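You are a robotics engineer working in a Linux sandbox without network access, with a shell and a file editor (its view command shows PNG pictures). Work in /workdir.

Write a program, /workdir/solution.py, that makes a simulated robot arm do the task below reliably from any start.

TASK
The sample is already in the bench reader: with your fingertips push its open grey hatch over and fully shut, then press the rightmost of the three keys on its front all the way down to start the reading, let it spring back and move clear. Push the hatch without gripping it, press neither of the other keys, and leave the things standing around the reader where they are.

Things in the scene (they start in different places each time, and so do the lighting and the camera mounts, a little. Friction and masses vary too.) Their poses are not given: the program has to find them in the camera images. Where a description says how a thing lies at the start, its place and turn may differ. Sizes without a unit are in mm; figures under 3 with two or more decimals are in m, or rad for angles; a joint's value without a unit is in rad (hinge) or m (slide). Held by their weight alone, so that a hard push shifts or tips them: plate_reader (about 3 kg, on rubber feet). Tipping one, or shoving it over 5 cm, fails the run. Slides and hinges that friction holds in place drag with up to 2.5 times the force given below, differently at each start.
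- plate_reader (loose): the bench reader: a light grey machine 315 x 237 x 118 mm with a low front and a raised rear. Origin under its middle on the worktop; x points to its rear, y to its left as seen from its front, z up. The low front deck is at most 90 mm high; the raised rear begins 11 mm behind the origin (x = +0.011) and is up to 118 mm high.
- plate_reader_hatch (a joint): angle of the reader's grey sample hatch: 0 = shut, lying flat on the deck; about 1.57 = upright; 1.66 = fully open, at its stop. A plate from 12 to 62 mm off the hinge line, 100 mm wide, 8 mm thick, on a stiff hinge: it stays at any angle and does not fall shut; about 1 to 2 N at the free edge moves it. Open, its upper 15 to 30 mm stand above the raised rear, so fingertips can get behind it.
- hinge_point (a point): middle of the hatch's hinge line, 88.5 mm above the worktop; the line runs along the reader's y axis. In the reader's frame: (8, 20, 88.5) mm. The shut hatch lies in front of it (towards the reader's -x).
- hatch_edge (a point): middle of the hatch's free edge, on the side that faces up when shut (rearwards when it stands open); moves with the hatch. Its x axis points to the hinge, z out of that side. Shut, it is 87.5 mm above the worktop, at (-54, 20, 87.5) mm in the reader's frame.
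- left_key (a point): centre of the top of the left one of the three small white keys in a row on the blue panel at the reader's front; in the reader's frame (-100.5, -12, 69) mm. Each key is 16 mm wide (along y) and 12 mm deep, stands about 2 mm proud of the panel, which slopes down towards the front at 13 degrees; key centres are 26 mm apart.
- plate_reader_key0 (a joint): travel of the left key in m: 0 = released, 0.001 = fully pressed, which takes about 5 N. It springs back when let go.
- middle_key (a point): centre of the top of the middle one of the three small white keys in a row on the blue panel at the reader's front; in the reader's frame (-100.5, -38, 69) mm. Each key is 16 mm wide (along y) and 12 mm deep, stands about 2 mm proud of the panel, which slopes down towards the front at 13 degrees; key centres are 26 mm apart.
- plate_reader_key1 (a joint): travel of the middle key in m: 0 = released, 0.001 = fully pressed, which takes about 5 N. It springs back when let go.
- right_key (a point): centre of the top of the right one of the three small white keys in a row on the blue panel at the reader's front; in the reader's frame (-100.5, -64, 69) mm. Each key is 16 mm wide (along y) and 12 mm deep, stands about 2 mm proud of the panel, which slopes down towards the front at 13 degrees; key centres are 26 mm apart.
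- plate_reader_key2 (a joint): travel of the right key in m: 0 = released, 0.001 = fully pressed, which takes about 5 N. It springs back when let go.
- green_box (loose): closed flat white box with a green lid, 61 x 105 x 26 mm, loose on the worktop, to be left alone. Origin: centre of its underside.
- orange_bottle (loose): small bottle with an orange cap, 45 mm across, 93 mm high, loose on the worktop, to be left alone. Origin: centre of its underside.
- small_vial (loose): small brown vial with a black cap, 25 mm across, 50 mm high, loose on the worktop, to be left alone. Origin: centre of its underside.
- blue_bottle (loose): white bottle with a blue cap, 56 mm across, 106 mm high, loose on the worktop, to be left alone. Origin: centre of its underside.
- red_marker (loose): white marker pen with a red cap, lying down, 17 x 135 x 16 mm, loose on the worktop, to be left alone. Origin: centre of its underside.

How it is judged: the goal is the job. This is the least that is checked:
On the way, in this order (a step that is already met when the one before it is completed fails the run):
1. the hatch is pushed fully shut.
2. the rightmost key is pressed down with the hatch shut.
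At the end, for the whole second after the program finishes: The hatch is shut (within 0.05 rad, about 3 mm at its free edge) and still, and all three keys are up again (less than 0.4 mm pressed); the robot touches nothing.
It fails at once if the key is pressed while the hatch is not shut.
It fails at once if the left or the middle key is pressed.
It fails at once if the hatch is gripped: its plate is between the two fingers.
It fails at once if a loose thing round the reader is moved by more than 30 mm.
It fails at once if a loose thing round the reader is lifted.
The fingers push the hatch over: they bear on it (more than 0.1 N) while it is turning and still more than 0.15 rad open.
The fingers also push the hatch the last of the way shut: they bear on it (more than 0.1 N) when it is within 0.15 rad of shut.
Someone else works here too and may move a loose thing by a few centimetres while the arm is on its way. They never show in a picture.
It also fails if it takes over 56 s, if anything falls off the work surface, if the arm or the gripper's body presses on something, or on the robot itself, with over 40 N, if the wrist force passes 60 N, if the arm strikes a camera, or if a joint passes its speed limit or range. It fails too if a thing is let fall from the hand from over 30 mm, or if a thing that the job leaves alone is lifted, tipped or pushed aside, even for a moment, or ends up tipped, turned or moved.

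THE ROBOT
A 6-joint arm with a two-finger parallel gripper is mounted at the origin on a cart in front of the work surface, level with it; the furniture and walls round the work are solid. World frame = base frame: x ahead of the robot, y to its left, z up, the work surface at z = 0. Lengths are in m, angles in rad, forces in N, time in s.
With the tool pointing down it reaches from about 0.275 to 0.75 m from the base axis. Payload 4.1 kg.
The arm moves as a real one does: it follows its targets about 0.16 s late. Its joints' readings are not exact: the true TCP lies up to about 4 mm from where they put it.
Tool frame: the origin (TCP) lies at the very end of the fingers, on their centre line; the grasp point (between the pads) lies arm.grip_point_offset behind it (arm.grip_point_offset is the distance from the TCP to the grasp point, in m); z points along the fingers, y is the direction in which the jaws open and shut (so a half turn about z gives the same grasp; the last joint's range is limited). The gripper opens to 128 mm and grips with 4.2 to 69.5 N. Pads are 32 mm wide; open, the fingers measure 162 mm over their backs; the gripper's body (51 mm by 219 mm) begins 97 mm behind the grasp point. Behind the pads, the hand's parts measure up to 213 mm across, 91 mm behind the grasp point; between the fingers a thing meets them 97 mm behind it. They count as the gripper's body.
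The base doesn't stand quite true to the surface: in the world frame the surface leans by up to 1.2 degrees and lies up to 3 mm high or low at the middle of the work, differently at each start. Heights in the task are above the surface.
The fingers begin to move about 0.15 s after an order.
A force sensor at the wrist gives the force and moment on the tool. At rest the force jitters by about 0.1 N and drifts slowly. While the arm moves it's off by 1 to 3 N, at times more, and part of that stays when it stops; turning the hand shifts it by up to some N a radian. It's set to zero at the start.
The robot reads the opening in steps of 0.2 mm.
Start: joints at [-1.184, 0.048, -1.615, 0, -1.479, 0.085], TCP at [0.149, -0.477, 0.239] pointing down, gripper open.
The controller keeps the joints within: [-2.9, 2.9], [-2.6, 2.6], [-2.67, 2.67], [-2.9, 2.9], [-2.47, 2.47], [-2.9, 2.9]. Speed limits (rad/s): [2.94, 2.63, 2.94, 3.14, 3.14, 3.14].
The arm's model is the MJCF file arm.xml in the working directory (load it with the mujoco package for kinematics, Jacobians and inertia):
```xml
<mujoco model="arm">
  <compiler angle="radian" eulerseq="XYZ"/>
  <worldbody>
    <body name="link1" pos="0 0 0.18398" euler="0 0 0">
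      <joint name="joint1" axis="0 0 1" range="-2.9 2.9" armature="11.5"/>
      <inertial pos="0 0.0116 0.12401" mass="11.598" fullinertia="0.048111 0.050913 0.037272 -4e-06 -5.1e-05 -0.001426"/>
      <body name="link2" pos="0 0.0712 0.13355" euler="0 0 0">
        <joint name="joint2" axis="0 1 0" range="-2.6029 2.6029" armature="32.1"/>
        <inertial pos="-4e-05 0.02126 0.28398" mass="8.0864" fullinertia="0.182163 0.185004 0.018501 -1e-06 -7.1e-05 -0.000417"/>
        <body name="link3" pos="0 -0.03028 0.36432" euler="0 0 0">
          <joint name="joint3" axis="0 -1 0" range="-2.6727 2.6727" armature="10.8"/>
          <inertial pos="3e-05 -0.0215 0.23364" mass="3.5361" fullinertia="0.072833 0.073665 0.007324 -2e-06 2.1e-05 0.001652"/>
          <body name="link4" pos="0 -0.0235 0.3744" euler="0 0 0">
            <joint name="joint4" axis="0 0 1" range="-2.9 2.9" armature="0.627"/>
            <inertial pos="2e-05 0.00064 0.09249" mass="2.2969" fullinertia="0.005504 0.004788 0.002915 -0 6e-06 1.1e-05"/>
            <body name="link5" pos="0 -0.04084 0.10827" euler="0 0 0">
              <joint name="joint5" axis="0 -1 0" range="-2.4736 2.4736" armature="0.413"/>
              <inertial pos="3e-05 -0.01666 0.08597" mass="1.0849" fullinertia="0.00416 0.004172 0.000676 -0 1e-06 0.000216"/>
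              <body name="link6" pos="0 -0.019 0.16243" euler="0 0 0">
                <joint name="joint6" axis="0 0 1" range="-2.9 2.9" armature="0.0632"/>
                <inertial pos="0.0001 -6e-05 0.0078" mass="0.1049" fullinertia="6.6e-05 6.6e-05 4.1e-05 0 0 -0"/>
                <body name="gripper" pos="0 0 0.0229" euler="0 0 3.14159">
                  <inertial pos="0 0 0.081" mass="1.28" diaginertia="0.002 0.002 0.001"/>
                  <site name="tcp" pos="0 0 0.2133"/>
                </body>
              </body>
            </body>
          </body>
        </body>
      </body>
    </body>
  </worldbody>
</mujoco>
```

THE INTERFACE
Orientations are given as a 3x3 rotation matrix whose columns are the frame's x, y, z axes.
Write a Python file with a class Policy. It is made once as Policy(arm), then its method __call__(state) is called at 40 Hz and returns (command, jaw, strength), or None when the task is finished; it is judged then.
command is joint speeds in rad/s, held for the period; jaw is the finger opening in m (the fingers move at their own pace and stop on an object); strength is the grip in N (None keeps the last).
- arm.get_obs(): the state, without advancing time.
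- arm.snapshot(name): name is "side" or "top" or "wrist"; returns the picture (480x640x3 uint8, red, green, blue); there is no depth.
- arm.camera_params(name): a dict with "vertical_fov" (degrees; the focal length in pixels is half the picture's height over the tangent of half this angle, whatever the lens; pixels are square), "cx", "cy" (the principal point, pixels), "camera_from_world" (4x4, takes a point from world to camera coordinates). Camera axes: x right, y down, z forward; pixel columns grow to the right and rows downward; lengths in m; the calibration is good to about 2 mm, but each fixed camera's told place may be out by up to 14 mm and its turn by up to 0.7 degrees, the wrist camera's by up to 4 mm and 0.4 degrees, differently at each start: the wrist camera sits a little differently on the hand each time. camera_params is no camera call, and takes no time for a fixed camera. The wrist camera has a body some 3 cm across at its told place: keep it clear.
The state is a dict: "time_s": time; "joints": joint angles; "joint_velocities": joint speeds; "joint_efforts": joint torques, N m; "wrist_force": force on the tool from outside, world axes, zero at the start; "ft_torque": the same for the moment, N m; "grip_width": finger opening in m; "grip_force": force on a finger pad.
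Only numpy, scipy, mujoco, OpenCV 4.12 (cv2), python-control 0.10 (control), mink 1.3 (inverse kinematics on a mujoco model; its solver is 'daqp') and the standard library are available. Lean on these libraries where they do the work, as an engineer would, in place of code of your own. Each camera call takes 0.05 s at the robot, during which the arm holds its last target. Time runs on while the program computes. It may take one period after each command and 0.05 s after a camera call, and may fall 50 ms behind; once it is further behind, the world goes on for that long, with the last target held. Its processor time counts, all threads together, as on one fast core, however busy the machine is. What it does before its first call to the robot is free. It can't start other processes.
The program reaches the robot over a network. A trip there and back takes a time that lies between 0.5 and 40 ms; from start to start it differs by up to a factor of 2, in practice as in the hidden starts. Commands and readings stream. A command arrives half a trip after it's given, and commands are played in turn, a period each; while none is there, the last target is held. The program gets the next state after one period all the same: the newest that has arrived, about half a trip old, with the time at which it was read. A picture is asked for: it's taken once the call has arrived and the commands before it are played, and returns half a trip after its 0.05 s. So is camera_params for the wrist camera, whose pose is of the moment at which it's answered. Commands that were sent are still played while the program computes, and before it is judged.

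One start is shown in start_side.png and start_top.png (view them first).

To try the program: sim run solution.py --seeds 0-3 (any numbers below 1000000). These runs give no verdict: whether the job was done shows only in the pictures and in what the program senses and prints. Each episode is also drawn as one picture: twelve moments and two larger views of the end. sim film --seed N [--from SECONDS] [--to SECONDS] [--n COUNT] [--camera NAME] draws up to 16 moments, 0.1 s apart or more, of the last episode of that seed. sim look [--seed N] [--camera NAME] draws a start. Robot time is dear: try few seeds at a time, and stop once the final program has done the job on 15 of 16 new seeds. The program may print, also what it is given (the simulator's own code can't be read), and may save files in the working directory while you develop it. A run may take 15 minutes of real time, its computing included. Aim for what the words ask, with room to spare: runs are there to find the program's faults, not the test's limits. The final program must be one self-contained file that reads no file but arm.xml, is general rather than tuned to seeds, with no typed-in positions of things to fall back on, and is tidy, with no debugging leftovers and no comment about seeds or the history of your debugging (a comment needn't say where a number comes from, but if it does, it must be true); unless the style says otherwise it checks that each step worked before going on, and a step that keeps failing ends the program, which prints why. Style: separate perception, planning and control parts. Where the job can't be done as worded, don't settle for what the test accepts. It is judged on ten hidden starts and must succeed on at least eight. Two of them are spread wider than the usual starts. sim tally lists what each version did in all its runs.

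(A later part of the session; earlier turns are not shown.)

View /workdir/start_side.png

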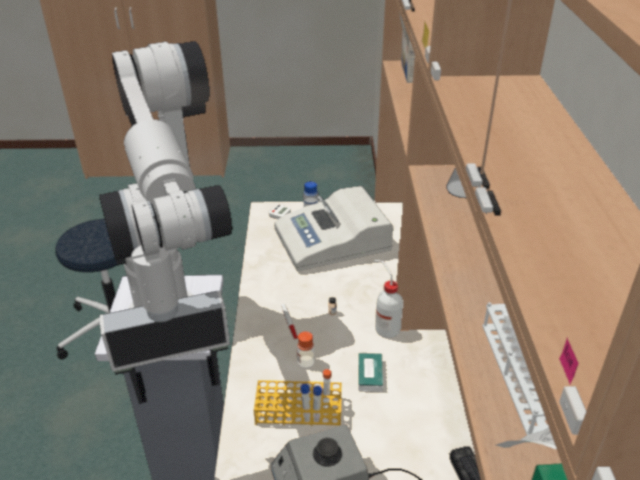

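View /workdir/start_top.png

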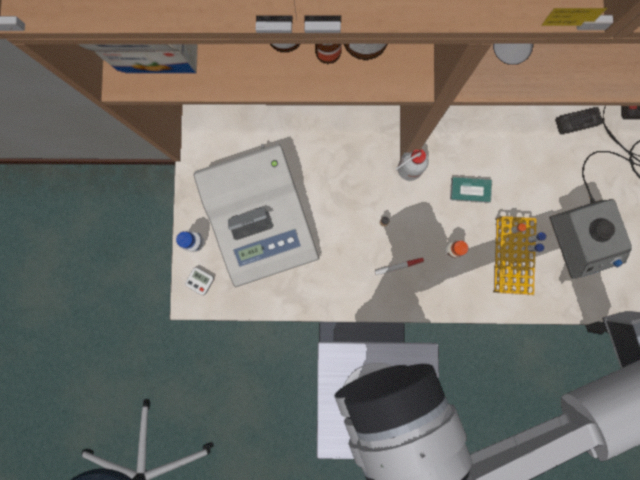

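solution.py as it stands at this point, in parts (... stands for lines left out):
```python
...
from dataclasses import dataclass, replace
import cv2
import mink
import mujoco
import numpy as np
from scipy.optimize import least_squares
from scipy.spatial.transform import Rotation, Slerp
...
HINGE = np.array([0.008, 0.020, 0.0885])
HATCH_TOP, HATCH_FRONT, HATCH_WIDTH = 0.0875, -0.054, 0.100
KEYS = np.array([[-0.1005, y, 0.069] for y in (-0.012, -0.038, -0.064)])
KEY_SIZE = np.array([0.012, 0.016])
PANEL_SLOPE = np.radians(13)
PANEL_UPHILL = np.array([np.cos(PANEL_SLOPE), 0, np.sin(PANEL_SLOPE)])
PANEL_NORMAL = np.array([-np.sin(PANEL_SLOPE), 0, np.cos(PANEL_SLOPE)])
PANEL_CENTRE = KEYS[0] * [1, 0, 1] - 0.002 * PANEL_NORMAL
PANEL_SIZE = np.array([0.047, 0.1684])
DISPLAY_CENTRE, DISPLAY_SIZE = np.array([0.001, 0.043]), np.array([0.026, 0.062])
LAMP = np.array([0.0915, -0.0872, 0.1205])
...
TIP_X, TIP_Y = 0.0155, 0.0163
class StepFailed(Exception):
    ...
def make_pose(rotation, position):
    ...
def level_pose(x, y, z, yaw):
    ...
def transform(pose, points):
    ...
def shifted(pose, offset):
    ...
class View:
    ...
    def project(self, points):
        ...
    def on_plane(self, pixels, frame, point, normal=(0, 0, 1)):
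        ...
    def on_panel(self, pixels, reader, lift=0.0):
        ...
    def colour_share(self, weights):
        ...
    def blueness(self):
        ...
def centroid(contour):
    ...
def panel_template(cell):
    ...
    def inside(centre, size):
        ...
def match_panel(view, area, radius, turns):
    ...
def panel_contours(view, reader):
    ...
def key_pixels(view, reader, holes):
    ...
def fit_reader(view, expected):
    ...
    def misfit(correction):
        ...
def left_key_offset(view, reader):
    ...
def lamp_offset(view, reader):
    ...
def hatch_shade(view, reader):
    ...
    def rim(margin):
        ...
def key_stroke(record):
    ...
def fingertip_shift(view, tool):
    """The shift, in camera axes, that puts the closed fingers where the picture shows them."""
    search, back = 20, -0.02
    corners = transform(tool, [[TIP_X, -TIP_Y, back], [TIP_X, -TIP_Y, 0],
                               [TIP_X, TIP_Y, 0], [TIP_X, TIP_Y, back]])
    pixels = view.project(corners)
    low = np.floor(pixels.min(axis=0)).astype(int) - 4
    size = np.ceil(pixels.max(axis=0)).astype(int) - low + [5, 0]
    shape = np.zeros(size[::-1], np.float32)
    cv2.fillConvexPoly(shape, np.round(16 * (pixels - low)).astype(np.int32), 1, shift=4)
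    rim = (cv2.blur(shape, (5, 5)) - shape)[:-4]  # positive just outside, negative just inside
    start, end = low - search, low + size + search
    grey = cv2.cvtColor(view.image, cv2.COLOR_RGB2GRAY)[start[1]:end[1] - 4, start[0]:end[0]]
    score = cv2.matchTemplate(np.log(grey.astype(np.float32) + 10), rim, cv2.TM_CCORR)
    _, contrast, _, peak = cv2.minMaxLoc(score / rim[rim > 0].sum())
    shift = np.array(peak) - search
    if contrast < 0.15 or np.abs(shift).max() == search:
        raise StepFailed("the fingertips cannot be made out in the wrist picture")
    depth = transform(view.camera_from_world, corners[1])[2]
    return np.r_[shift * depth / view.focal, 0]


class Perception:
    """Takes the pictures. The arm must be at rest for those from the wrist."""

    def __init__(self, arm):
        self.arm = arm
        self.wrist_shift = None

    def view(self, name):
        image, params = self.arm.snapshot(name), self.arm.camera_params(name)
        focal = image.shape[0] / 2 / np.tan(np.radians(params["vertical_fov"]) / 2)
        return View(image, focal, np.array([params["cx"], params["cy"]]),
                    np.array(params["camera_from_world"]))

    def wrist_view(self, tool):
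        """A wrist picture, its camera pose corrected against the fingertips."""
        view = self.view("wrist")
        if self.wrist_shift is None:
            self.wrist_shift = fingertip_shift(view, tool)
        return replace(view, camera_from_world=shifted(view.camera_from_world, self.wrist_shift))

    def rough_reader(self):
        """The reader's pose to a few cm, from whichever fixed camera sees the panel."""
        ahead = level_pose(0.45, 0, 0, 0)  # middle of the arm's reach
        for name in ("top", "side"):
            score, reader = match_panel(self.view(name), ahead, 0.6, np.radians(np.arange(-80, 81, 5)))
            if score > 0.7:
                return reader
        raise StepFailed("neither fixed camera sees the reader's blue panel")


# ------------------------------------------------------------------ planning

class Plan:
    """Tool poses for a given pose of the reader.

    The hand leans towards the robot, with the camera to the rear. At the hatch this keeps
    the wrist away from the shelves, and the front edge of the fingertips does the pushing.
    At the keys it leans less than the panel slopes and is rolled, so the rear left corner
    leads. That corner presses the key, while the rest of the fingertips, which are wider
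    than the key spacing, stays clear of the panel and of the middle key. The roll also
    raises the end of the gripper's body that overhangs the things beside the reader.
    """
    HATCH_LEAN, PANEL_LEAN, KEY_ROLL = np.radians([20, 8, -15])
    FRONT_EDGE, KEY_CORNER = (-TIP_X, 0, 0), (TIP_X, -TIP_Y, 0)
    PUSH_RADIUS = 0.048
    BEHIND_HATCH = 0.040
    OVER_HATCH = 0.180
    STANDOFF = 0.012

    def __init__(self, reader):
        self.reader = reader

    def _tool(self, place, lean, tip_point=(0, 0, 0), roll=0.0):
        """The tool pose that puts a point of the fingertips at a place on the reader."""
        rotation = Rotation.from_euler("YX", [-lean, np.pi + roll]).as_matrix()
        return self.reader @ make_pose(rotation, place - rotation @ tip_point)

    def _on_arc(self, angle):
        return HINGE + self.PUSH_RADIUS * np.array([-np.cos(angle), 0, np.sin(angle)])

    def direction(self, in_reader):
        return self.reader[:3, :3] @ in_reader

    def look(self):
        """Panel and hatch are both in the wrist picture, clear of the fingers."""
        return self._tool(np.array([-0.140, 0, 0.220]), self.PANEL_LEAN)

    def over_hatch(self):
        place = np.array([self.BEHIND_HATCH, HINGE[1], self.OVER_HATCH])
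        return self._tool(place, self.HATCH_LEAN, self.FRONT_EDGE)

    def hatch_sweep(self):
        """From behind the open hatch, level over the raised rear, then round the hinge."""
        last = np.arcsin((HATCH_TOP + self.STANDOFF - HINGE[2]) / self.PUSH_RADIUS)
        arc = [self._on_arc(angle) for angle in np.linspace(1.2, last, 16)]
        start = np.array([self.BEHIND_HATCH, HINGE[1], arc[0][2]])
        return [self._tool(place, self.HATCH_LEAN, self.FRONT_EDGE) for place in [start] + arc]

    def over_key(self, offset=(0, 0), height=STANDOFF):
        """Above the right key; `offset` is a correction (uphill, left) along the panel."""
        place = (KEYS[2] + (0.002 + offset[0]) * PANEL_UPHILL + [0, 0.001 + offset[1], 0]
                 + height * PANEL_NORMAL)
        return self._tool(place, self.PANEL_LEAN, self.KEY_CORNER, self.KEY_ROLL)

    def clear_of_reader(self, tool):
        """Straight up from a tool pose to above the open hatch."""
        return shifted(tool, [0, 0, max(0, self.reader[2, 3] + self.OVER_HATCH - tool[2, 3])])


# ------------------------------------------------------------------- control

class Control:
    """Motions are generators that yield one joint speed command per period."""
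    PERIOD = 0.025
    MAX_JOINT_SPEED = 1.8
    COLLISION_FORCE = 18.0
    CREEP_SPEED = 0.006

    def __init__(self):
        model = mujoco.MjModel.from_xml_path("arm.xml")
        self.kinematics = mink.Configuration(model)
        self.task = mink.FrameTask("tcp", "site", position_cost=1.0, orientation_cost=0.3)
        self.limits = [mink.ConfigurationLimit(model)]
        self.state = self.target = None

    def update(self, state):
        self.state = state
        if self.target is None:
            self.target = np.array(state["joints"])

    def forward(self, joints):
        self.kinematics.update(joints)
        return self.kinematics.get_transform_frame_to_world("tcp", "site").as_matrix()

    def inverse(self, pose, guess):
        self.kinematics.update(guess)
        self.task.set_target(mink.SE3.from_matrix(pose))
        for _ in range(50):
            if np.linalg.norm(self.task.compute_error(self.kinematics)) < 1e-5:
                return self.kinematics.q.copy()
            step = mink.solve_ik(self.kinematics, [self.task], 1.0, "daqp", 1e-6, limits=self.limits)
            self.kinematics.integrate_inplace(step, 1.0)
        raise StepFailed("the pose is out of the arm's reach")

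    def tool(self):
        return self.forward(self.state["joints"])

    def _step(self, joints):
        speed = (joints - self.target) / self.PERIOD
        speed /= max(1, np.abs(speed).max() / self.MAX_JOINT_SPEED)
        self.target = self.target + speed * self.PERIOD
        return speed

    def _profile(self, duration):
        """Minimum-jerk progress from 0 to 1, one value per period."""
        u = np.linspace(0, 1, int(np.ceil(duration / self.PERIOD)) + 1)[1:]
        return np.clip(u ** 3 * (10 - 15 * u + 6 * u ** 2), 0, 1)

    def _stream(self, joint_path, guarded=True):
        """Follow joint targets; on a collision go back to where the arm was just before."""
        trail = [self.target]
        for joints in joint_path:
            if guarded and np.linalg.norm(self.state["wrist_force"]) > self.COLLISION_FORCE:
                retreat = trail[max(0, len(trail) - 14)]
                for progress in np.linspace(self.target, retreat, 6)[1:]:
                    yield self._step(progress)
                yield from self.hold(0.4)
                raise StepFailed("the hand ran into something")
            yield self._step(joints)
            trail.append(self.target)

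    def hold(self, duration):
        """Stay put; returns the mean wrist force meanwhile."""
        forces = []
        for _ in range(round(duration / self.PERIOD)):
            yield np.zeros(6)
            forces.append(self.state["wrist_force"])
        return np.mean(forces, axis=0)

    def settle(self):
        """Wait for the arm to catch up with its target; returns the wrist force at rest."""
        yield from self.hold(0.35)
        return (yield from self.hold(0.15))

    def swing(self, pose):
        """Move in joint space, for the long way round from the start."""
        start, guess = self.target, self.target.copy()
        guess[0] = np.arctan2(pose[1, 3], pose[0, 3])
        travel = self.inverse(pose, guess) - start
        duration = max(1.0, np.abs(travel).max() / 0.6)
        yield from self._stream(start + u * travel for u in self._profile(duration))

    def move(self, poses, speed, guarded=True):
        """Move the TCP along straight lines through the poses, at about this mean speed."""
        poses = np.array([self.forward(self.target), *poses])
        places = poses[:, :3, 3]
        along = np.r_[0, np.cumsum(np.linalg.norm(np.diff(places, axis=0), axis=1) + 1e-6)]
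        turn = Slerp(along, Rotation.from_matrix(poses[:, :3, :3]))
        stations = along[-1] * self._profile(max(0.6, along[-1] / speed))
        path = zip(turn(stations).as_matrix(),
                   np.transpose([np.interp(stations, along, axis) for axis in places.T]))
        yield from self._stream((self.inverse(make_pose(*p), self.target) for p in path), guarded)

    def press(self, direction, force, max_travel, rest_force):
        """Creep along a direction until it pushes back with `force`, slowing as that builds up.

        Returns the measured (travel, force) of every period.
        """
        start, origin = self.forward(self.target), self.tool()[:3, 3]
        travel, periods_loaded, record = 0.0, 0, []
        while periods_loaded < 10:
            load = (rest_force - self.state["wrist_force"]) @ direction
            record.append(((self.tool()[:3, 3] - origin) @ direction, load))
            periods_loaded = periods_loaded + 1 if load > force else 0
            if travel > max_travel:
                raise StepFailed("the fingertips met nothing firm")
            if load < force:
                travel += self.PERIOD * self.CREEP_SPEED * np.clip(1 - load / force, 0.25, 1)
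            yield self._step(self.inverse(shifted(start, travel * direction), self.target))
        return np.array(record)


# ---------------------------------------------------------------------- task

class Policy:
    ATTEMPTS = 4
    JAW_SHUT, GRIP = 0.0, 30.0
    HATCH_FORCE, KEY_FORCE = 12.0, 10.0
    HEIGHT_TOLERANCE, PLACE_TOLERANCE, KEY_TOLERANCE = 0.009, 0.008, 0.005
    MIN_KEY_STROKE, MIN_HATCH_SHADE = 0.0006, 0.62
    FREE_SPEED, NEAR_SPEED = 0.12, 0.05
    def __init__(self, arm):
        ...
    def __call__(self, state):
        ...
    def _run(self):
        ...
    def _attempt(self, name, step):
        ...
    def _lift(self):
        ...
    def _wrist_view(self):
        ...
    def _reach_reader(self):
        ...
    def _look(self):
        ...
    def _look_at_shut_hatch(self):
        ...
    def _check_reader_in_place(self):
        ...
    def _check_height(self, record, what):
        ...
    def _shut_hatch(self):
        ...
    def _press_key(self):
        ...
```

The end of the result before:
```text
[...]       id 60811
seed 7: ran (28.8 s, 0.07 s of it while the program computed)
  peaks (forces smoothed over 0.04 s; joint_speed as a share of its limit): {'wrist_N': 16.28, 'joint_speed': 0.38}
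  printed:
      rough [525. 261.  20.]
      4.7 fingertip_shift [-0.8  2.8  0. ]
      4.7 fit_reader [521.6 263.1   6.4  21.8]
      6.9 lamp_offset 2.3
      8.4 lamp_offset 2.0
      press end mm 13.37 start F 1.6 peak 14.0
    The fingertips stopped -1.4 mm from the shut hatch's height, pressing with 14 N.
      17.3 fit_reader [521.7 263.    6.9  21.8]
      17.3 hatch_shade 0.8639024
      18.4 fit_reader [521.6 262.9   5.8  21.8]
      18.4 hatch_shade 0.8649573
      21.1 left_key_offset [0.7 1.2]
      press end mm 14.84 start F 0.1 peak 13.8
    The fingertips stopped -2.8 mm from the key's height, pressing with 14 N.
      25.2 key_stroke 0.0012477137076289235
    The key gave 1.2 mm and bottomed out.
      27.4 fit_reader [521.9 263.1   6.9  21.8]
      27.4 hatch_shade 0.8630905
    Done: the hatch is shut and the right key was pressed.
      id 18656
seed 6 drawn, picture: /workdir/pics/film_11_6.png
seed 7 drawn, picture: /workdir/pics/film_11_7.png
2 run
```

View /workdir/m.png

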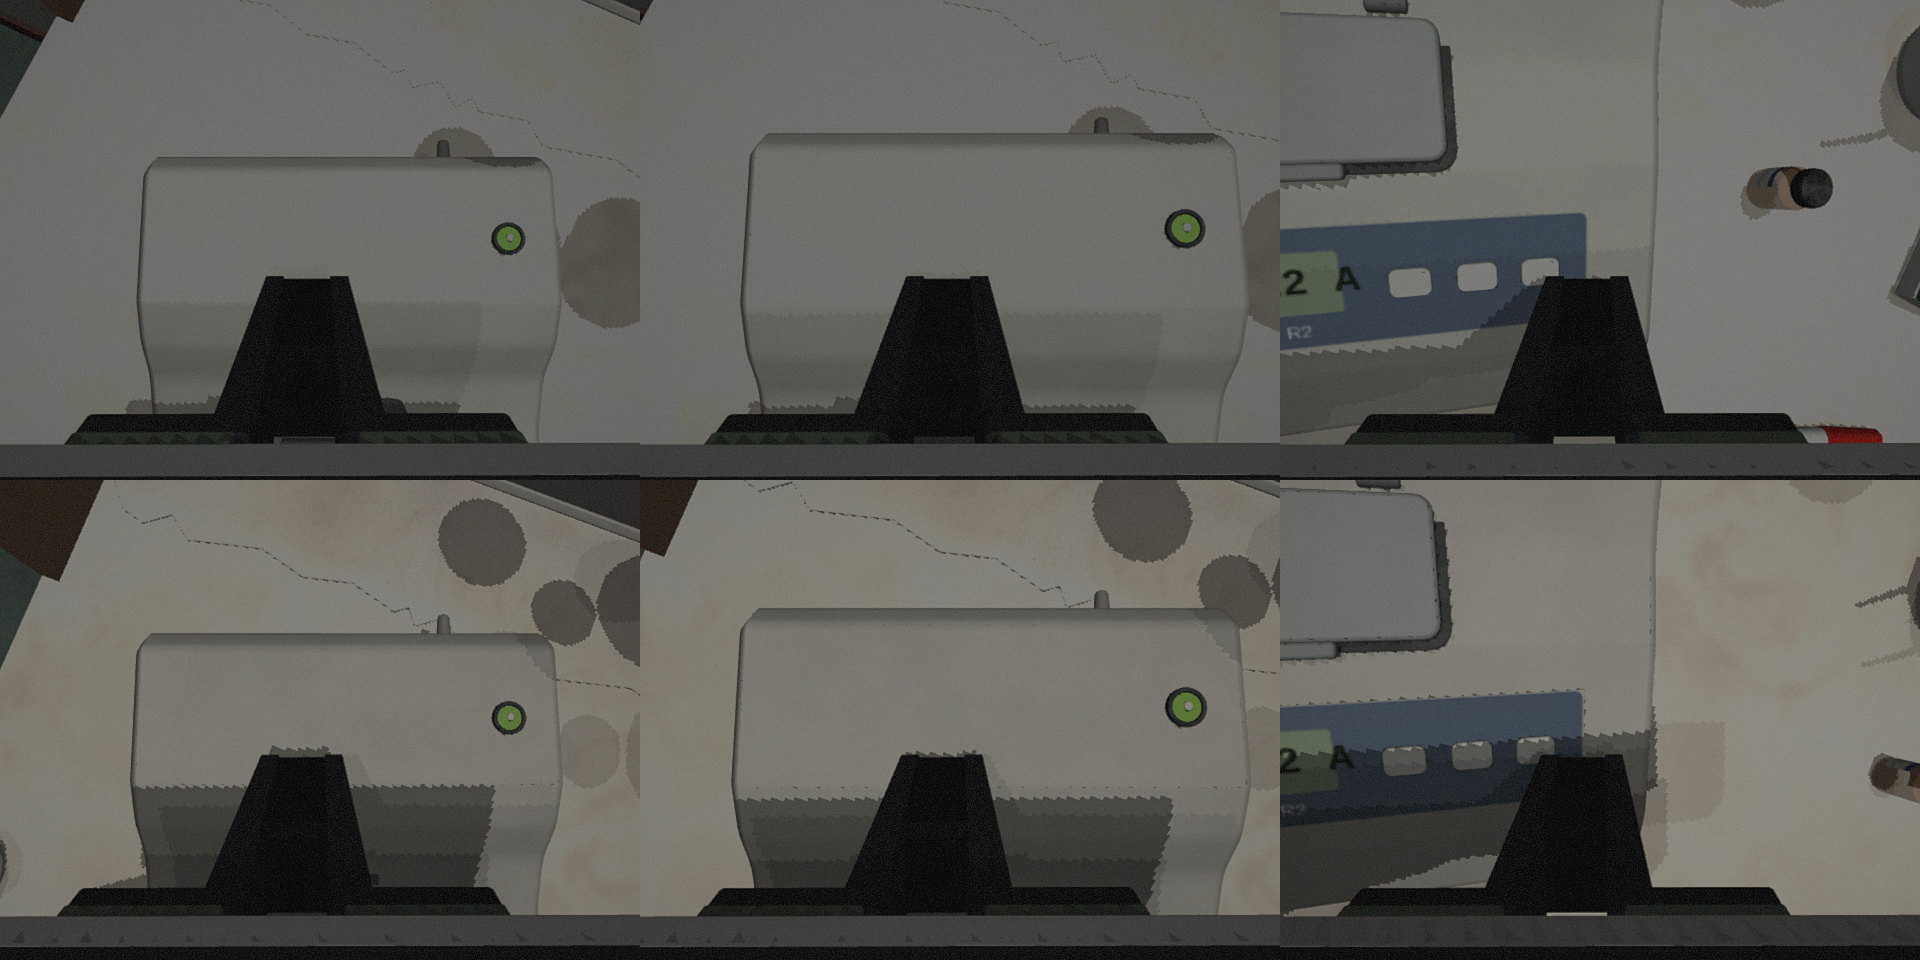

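```bash
cd /workdir; sed -i 's/KEY_TOLERANCE = 0.009,/KEY_TOLERANCE = 0.011,/; s/STANDOFF = 0.012/STANDOFF = 0.013/' solution.py; sim run solution.py --seeds 100-107
```

```text
seed 100: ran (29.0 s, 0.06 s of it while the program computed)
  peaks (forces smoothed over 0.04 s; joint_speed as a share of its limit): {'wrist_N': 16.28, 'joint_speed': 0.38}
  printed:
    The fingertips stopped -2.4 mm from the shut hatch's height, pressing with 14 N.
    The fingertips stopped -2.4 mm from the key's height, pressing with 14 N.
    The key gave 1.1 mm and bottomed out.
    Done: the hatch is shut and the right key was pressed.
seed 101: ran (28.62 s, 0.07 s of it while the program computed)
  peaks (forces smoothed over 0.04 s; joint_speed as a share of its limit): {'wrist_N': 15.69, 'joint_speed': 0.38}
  printed:
    The fingertips stopped -1.9 mm from the shut hatch's height, pressing with 14 N.
    The fingertips stopped -1.8 mm from the key's height, pressing with 14 N.
    The key gave 1.2 mm and bottomed out.
    Done: the hatch is shut and the right key was pressed.
seed 102: ran (27.95 s, 0.08 s of it while the program computed)
  peaks (forces smoothed over 0.04 s; joint_speed as a share of its limit): {'wrist_N': 16.29, 'joint_speed': 0.38}
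  printed:
    The fingertips stopped +1.7 mm from the shut hatch's height, pressing with 14 N.
    The fingertips stopped -0.1 mm from the key's height, pressing with 14 N.
    The key gave 1.2 mm and bottomed out.
    Done: the hatch is shut and the right key was pressed.
seed 103: ran (28.61 s, 0.07 s of it while the program computed)
  peaks (forces smoothed over 0.04 s; joint_speed as a share of its limit): {'wrist_N': 16.68, 'joint_speed': 0.38}
  printed:
    The fingertips stopped -0.8 mm from the shut hatch's height, pressing with 14 N.
    The fingertips stopped -1.7 mm from the key's height, pressing with 14 N.
    The key gave 1.2 mm and bottomed out.
    Done: the hatch is shut and the right key was pressed.
seed 104: ran (29.77 s, 0.07 s of it while the program computed)
  peaks (forces smoothed over 0.04 s; joint_speed as a share of its limit): {'wrist_N': 16.29, 'joint_speed': 0.38}
  printed:
    The fingertips stopped -3.1 mm from the shut hatch's height, pressing with 14 N.
    The fingertips stopped -3.8 mm from the key's height, pressing with 14 N.
    The key gave 1.2 mm and bottomed out.
    Done: the hatch is shut and the right key was pressed.
seed 105: ran (29.42 s, 0.06 s of it while the program computed)
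  peaks (forces smoothed over 0.04 s; joint_speed as a share of its limit): {'wrist_N': 16.14, 'joint_speed': 0.38}
  printed:
    The fingertips stopped -3.8 mm from the shut hatch's height, pressing with 14 N.
    The fingertips stopped -3.4 mm from the key's height, pressing with 14 N.
    The key gave 1.2 mm and bottomed out.
    Done: the hatch is shut and the right key was pressed.
seed 106: ran (29.08 s, 0.07 s of it while the program computed)
  peaks (forces smoothed over 0.04 s; joint_speed as a share of its limit): {'wrist_N': 15.9, 'joint_speed': 0.38}
  printed:
    The fingertips stopped -2.0 mm from the shut hatch's height, pressing with 14 N.
    The fingertips stopped -3.6 mm from the key's height, pressing with 14 N.
    The key gave 1.2 mm and bottomed out.
    Done: the hatch is shut and the right key was pressed.
seed 107: ran (27.77 s, 0.08 s of it while the program computed)
  peaks (forces smoothed over 0.04 s; joint_speed as a share of its limit): {'wrist_N': 15.61, 'joint_speed': 0.38}
  printed:
    The fingertips stopped -1.1 mm from the shut hatch's height, pressing with 14 N.
    The fingertips stopped -0.3 mm from the key's height, pressing with 14 N.
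    The key gave 1.2 mm and bottomed out.
    Done: the hatch is shut and the right key was pressed.
seed 100 drawn, picture: /workdir/pics/film_19_100.png
seed 101 drawn, picture: /workdir/pics/film_19_101.png
seed 102 drawn, picture: /workdir/pics/film_19_102.png
seed 103 drawn, picture: /workdir/pics/film_19_103.png
seed 104 drawn, picture: /workdir/pics/film_19_104.png
seed 105 drawn, picture: /workdir/pics/film_19_105.png
seed 106 drawn, picture: /workdir/pics/film_19_106.png
seed 107 drawn, picture: /workdir/pics/film_19_107.png
8 run
```

```bash
cd /workdir; sim run solution.py --seeds 108-115; python - <<'E'
import cv2,glob,numpy as np
I=[cv2.resize(cv2.imread(glob.glob(f'pics/film_*_{s}.png')[0])[675:],None,fx=.55,fy=.55,interpolation=cv2.INTER_AREA) for s in range(100,116)]
I+=[I[0]*0]*2
cv2.imwrite('m.png',np.vstack([np.hstack(I[i:i+3]) for i in range(0,18,3)]))
# first frame beside last frame, side view
J=[]
for s in range(100,116):
    f=cv2.imread(glob.glob(f'pics/film_*_{s}.png')[0]);a=f[70:200,100:220];b=f[520:650,1000:1120];J.append(np.hstack([a,b]))
cv2.imwrite('m2.png',cv2.resize(np.vstack([np.hstack(J[i:i+4]) for i in range(0,16,4)]),None,fx=2,fy=2,interpolation=cv2.INTER_CUBIC))
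E
```

View /workdir/m.png

View /workdir/m2.png

```text
seed 108: ran (27.37 s, 0.08 s of it while the program computed)
  peaks (forces smoothed over 0.04 s; joint_speed as a share of its limit): {'wrist_N': 16.23, 'joint_speed': 0.38}
  printed:
    The fingertips stopped +2.4 mm from the shut hatch's height, pressing with 14 N.
    The fingertips stopped +1.0 mm from the key's height, pressing with 14 N.
    The key gave 1.2 mm and bottomed out.
    Done: the hatch is shut and the right key was pressed.
seed 109: ran (28.82 s, 0.07 s of it while the program computed)
  peaks (forces smoothed over 0.04 s; joint_speed as a share of its limit): {'wrist_N': 15.25, 'joint_speed': 0.38}
  printed:
    The fingertips stopped -2.7 mm from the shut hatch's height, pressing with 14 N.
    The fingertips stopped -1.4 mm from the key's height, pressing with 13 N.
    The key gave 1.2 mm and bottomed out.
    Done: the hatch is shut and the right key was pressed.
seed 110: ran (29.26 s, 0.07 s of it while the program computed)
  peaks (forces smoothed over 0.04 s; joint_speed as a share of its limit): {'wrist_N': 16.28, 'joint_speed': 0.38}
  printed:
    The fingertips stopped -2.0 mm from the shut hatch's height, pressing with 14 N.
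    The fingertips stopped -2.5 mm from the key's height, pressing with 14 N.
    The key gave 1.2 mm and bottomed out.
    Done: the hatch is shut and the right key was pressed.
seed 111: ran (29.38 s, 0.07 s of it while the program computed)
  peaks (forces smoothed over 0.04 s; joint_speed as a share of its limit): {'wrist_N': 15.97, 'joint_speed': 0.38}
  printed:
    The fingertips stopped -2.9 mm from the shut hatch's height, pressing with 14 N.
    The fingertips stopped -2.3 mm from the key's height, pressing with 14 N.
    The key gave 1.2 mm and bottomed out.
    Done: the hatch is shut and the right key was pressed.
seed 112: ran (29.39 s, 0.07 s of it while the program computed)
  peaks (forces smoothed over 0.04 s; joint_speed as a share of its limit): {'wrist_N': 15.75, 'joint_speed': 0.38}
  printed:
    The fingertips stopped -2.1 mm from the shut hatch's height, pressing with 14 N.
    The fingertips stopped -1.6 mm from the key's height, pressing with 13 N.
    The key gave 1.1 mm and bottomed out.
    Done: the hatch is shut and the right key was pressed.
seed 113: ran (29.27 s, 0.07 s of it while the program computed)
  peaks (forces smoothed over 0.04 s; joint_speed as a share of its limit): {'wrist_N': 15.85, 'joint_speed': 0.38}
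  printed:
    The fingertips stopped -3.0 mm from the shut hatch's height, pressing with 13 N.
    The fingertips stopped -3.7 mm from the key's height, pressing with 13 N.
    The key gave 1.2 mm and bottomed out.
    Done: the hatch is shut and the right key was pressed.
seed 114: ran (27.34 s, 0.07 s of it while the program computed)
  peaks (forces smoothed over 0.04 s; joint_speed as a share of its limit): {'wrist_N': 15.58, 'joint_speed': 0.38}
  printed:
    The fingertips stopped +0.7 mm from the shut hatch's height, pressing with 14 N.
    The fingertips stopped +2.0 mm from the key's height, pressing with 14 N.
    The key gave 1.2 mm and bottomed out.
    Done: the hatch is shut and the right key was pressed.
seed 115: ran (28.12 s, 0.07 s of it while the program computed)
  peaks (forces smoothed over 0.04 s; joint_speed as a share of its limit): {'wrist_N': 15.76, 'joint_speed': 0.38}
  printed:
    The fingertips stopped +0.6 mm from the shut hatch's height, pressing with 14 N.
    The fingertips stopped +1.0 mm from the key's height, pressing with 14 N.
    The key gave 1.2 mm and bottomed out.
    Done: the hatch is shut and the right key was pressed.
seed 108 drawn, picture: /workdir/pics/film_27_108.png
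seed 109 drawn, picture: /workdir/pics/film_27_109.png
seed 110 drawn, picture: /workdir/pics/film_27_110.png
seed 111 drawn, picture: /workdir/pics/film_27_111.png
seed 112 drawn, picture: /workdir/pics/film_27_112.png
seed 113 drawn, picture: /workdir/pics/film_27_113.png
seed 114 drawn, picture: /workdir/pics/film_27_114.png
seed 115 drawn, picture: /workdir/pics/film_27_115.png
8 run
```

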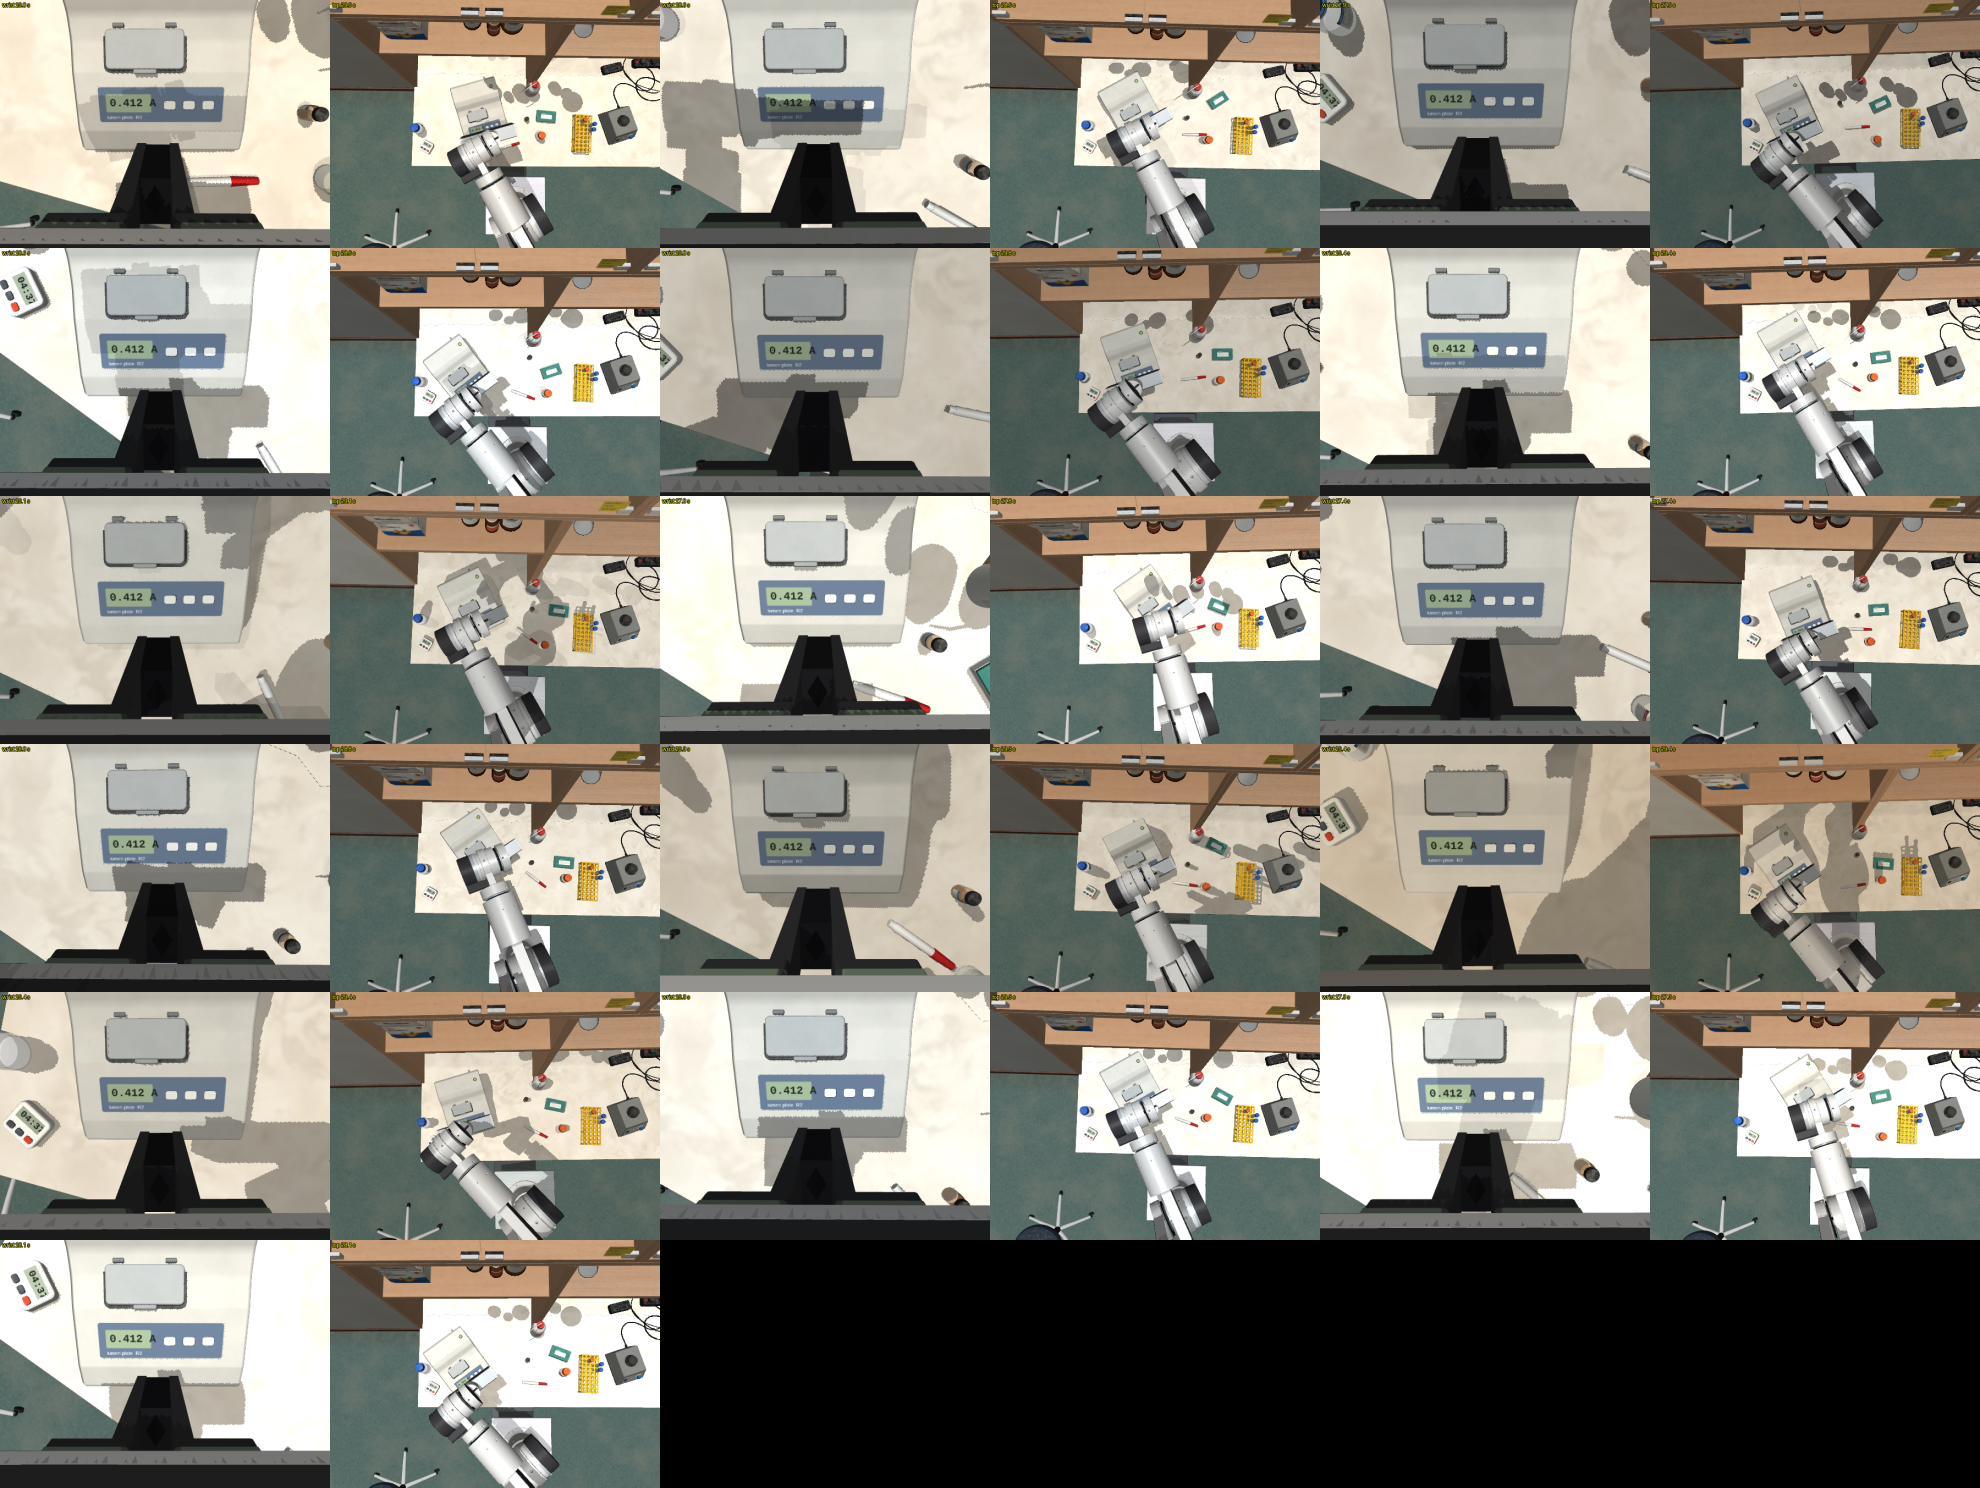

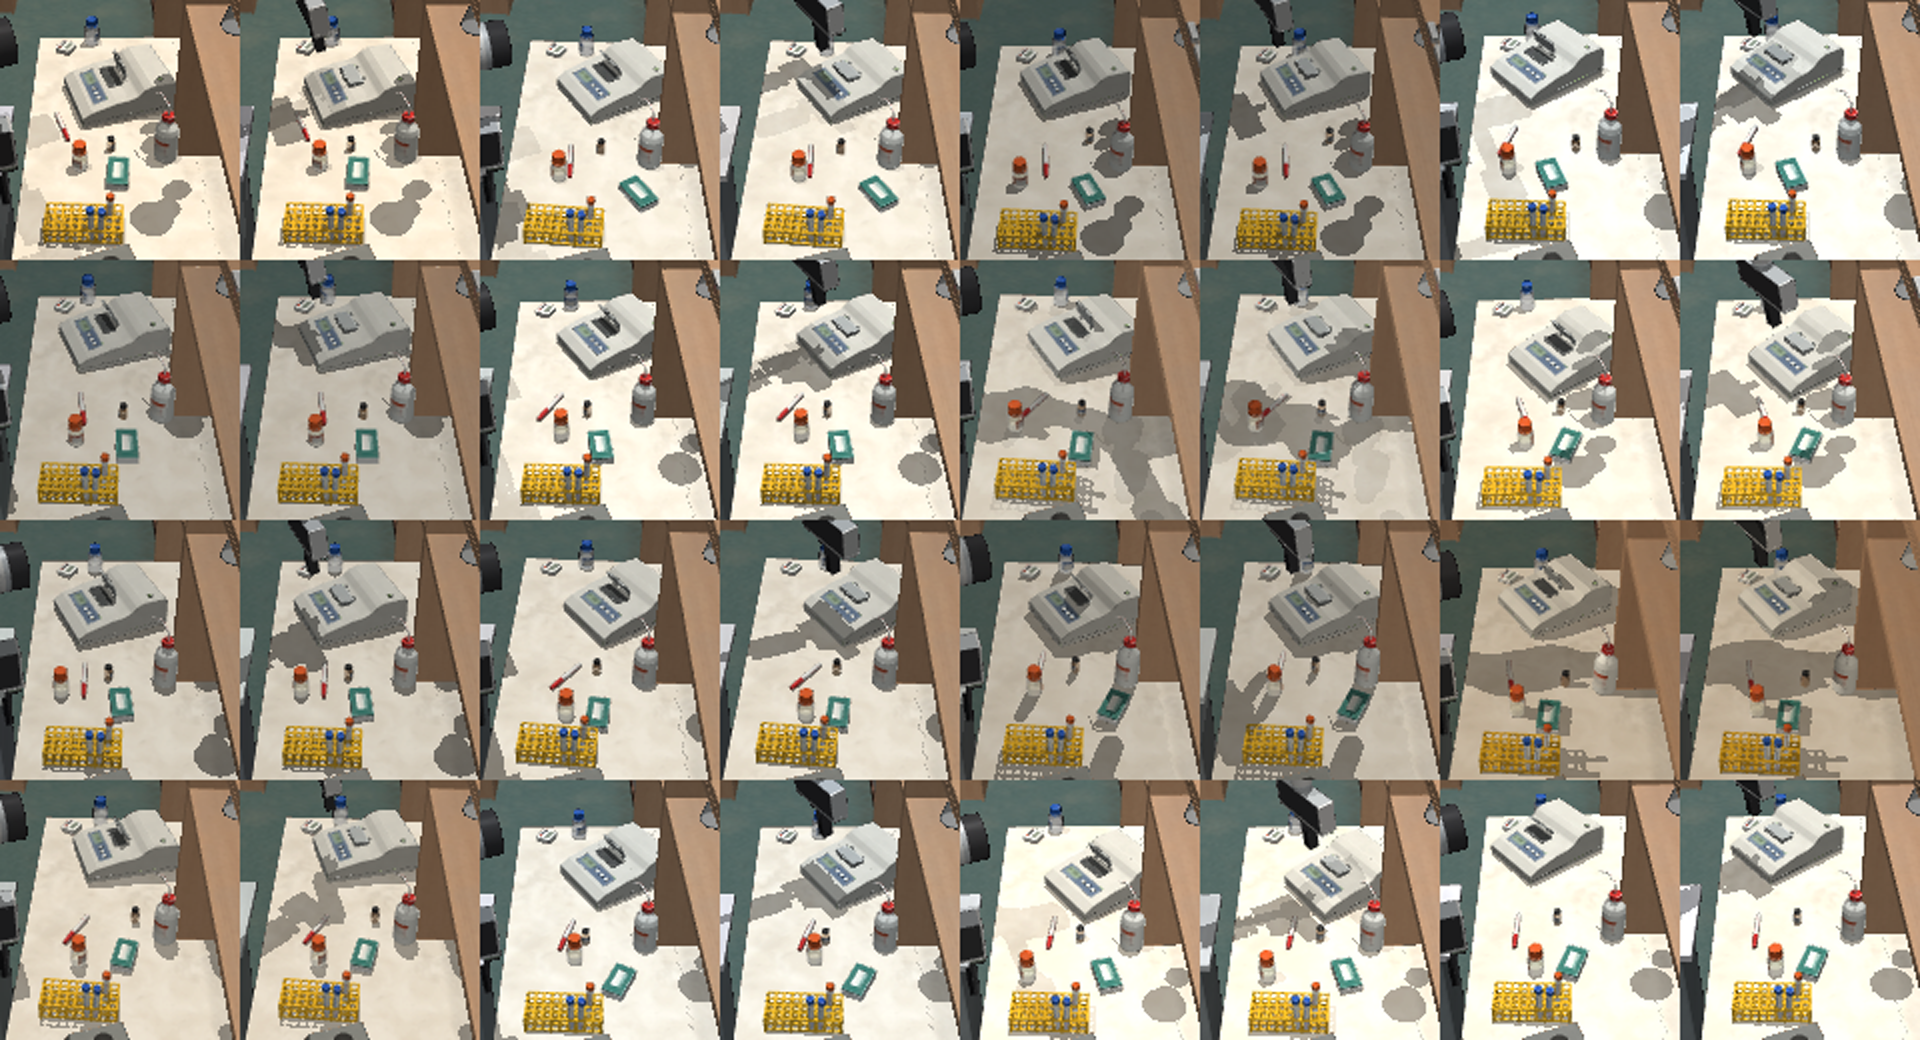

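```bash
cd /workdir; sim tally; rm -rf d base.py p0.py p1.py an.py an2.py mont.py off.py plot.py wrap.py inj.py dbg.py m.png m2.png __pycache__; ls; sed -n '1,36p;260,345p' solution.py; grep -n -i "seed\|debug" solution.py
```

```text
version 1, p0.py: 1 runs, on seeds 0; peak wrist force 0 N, highest fall 0 mm, largest shift of a thing to be left alone 0 mm
version 2, p1.py: 1 runs, on seeds 0; peak wrist force 13 N, highest fall 0 mm, largest shift of a thing to be left alone 0 mm
version 3, dbg.py: 2 runs, on seeds 0-1; peak wrist force 16 N, highest fall 0 mm, largest shift of a thing to be left alone 0 mm
version 4, dbg.py: 4 runs, on seeds 1,8,10-11; peak wrist force 17 N, highest fall 0 mm, largest shift of a thing to be left alone 0 mm
version 5, dbg.py: 1 runs, on seeds 4; peak wrist force 16 N, highest fall 0 mm, largest shift of a thing to be left alone 0 mm
version 6, dbg.py: 2 runs, on seeds 6-7; peak wrist force 16 N, highest fall 0 mm, largest shift of a thing to be left alone 0 mm
version 7, solution.py as it stands: 16 runs, on seeds 100-115; peak wrist force 17 N, highest fall 0 mm, largest shift of a thing to be left alone 0 mm
arm.xml
pics
solution.py
start_side.png
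start_top.png
"""Push the bench reader's hatch shut with the closed fingers, then press its right key.

Perception  finds the reader from its blue panel, and the fingertips in the wrist picture.
Planning    turns the reader's pose into tool poses and paths.
Control     streams those paths as joint speeds and makes force-limited presses.
Policy      runs the steps and checks each of them.

Lengths are in m, angles in rad, forces in N. Poses are 4x4 matrices.
"""
from dataclasses import dataclass, replace

import cv2
import mink
import mujoco
import numpy as np
from scipy.optimize import least_squares
from scipy.spatial.transform import Rotation, Slerp

cv2.setNumThreads(1)

# The reader, in its own frame. Panel, display and lamp were measured with the robot.
HINGE = np.array([0.008, 0.020, 0.0885])
HATCH_TOP, HATCH_FRONT, HATCH_WIDTH = 0.0875, -0.054, 0.100
KEYS = np.array([[-0.1005, y, 0.069] for y in (-0.012, -0.038, -0.064)])
KEY_SIZE = np.array([0.012, 0.016])
PANEL_SLOPE = np.radians(13)
PANEL_UPHILL = np.array([np.cos(PANEL_SLOPE), 0, np.sin(PANEL_SLOPE)])
PANEL_NORMAL = np.array([-np.sin(PANEL_SLOPE), 0, np.cos(PANEL_SLOPE)])
PANEL_CENTRE = KEYS[0] * [1, 0, 1] - 0.002 * PANEL_NORMAL
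PANEL_SIZE = np.array([0.047, 0.1684])
DISPLAY_CENTRE, DISPLAY_SIZE = np.array([0.001, 0.043]), np.array([0.026, 0.062])
LAMP = np.array([0.0915, -0.0872, 0.1205])

# Half extents, along tool x and y, of the flat end of the closed fingers.
TIP_X, TIP_Y = 0.0155, 0.0163


    def view(self, name):
        image, params = self.arm.snapshot(name), self.arm.camera_params(name)
        focal = image.shape[0] / 2 / np.tan(np.radians(params["vertical_fov"]) / 2)
        return View(image, focal, np.array([params["cx"], params["cy"]]),
                    np.array(params["camera_from_world"]))

    def wrist_view(self, tool):
        """A wrist picture, its camera pose corrected against the fingertips."""
        view = self.view("wrist")
        if self.wrist_shift is None:
            self.wrist_shift = fingertip_shift(view, tool)
        return replace(view, camera_from_world=shifted(view.camera_from_world, self.wrist_shift))

    def rough_reader(self):
        """The reader's pose to a few cm, from whichever fixed camera sees the panel."""
        ahead = level_pose(0.45, 0, 0, 0)  # middle of the arm's reach
        for name in ("top", "side"):
            score, reader = match_panel(self.view(name), ahead, 0.6, np.radians(np.arange(-80, 81, 5)))
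            if score > 0.7:
                return reader
        raise StepFailed("neither fixed camera sees the reader's blue panel")


# ------------------------------------------------------------------ planning

class Plan:
    """Tool poses for a given pose of the reader.

    The hand leans towards the robot, with the camera to the rear. At the hatch this keeps
    the wrist away from the shelves, and the front edge of the fingertips does the pushing.
    At the keys it leans less than the panel slopes and is rolled, so the rear left corner
    leads. That corner presses the key, while the rest of the fingertips, which are wider
    than the key spacing, stays clear of the panel and of the middle key. The roll also
    raises the end of the gripper's body that overhangs the things beside the reader.
    """
    HATCH_LEAN, PANEL_LEAN, KEY_ROLL = np.radians([20, 8, -15])
    FRONT_EDGE, KEY_CORNER = (-TIP_X, 0, 0), (TIP_X, -TIP_Y, 0)
    PUSH_RADIUS = 0.048
    BEHIND_HATCH = 0.040
    OVER_HATCH = 0.180
    STANDOFF = 0.013

    def __init__(self, reader):
        self.reader = reader

    def _tool(self, place, lean, tip_point=(0, 0, 0), roll=0.0):
        """The tool pose that puts a point of the fingertips at a place on the reader."""
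        rotation = Rotation.from_euler("YX", [-lean, np.pi + roll]).as_matrix()
        return self.reader @ make_pose(rotation, place - rotation @ tip_point)

    def _on_arc(self, angle):
        return HINGE + self.PUSH_RADIUS * np.array([-np.cos(angle), 0, np.sin(angle)])

    def direction(self, in_reader):
        return self.reader[:3, :3] @ in_reader

    def look(self):
        """Panel and hatch are both in the wrist picture, clear of the fingers."""
        return self._tool(np.array([-0.140, 0, 0.220]), self.PANEL_LEAN)

    def over_hatch(self):
        place = np.array([self.BEHIND_HATCH, HINGE[1], self.OVER_HATCH])
        return self._tool(place, self.HATCH_LEAN, self.FRONT_EDGE)

    def hatch_sweep(self):
        """From behind the open hatch, level over the raised rear, then round the hinge."""
        last = np.arcsin((HATCH_TOP + self.STANDOFF - HINGE[2]) / self.PUSH_RADIUS)
        arc = [self._on_arc(angle) for angle in np.linspace(1.2, last, 16)]
        start = np.array([self.BEHIND_HATCH, HINGE[1], arc[0][2]])
        return [self._tool(place, self.HATCH_LEAN, self.FRONT_EDGE) for place in [start] + arc]

    def over_key(self, offset=(0, 0), height=STANDOFF):
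        """Above the right key; `offset` is a correction (uphill, left) along the panel."""
        place = (KEYS[2] + (0.002 + offset[0]) * PANEL_UPHILL + [0, 0.001 + offset[1], 0]
                 + height * PANEL_NORMAL)
        return self._tool(place, self.PANEL_LEAN, self.KEY_CORNER, self.KEY_ROLL)

    def clear_of_reader(self, tool):
        """Straight up from a tool pose to above the open hatch."""
        return shifted(tool, [0, 0, max(0, self.reader[2, 3] + self.OVER_HATCH - tool[2, 3])])


# ------------------------------------------------------------------- control

class Control:
```

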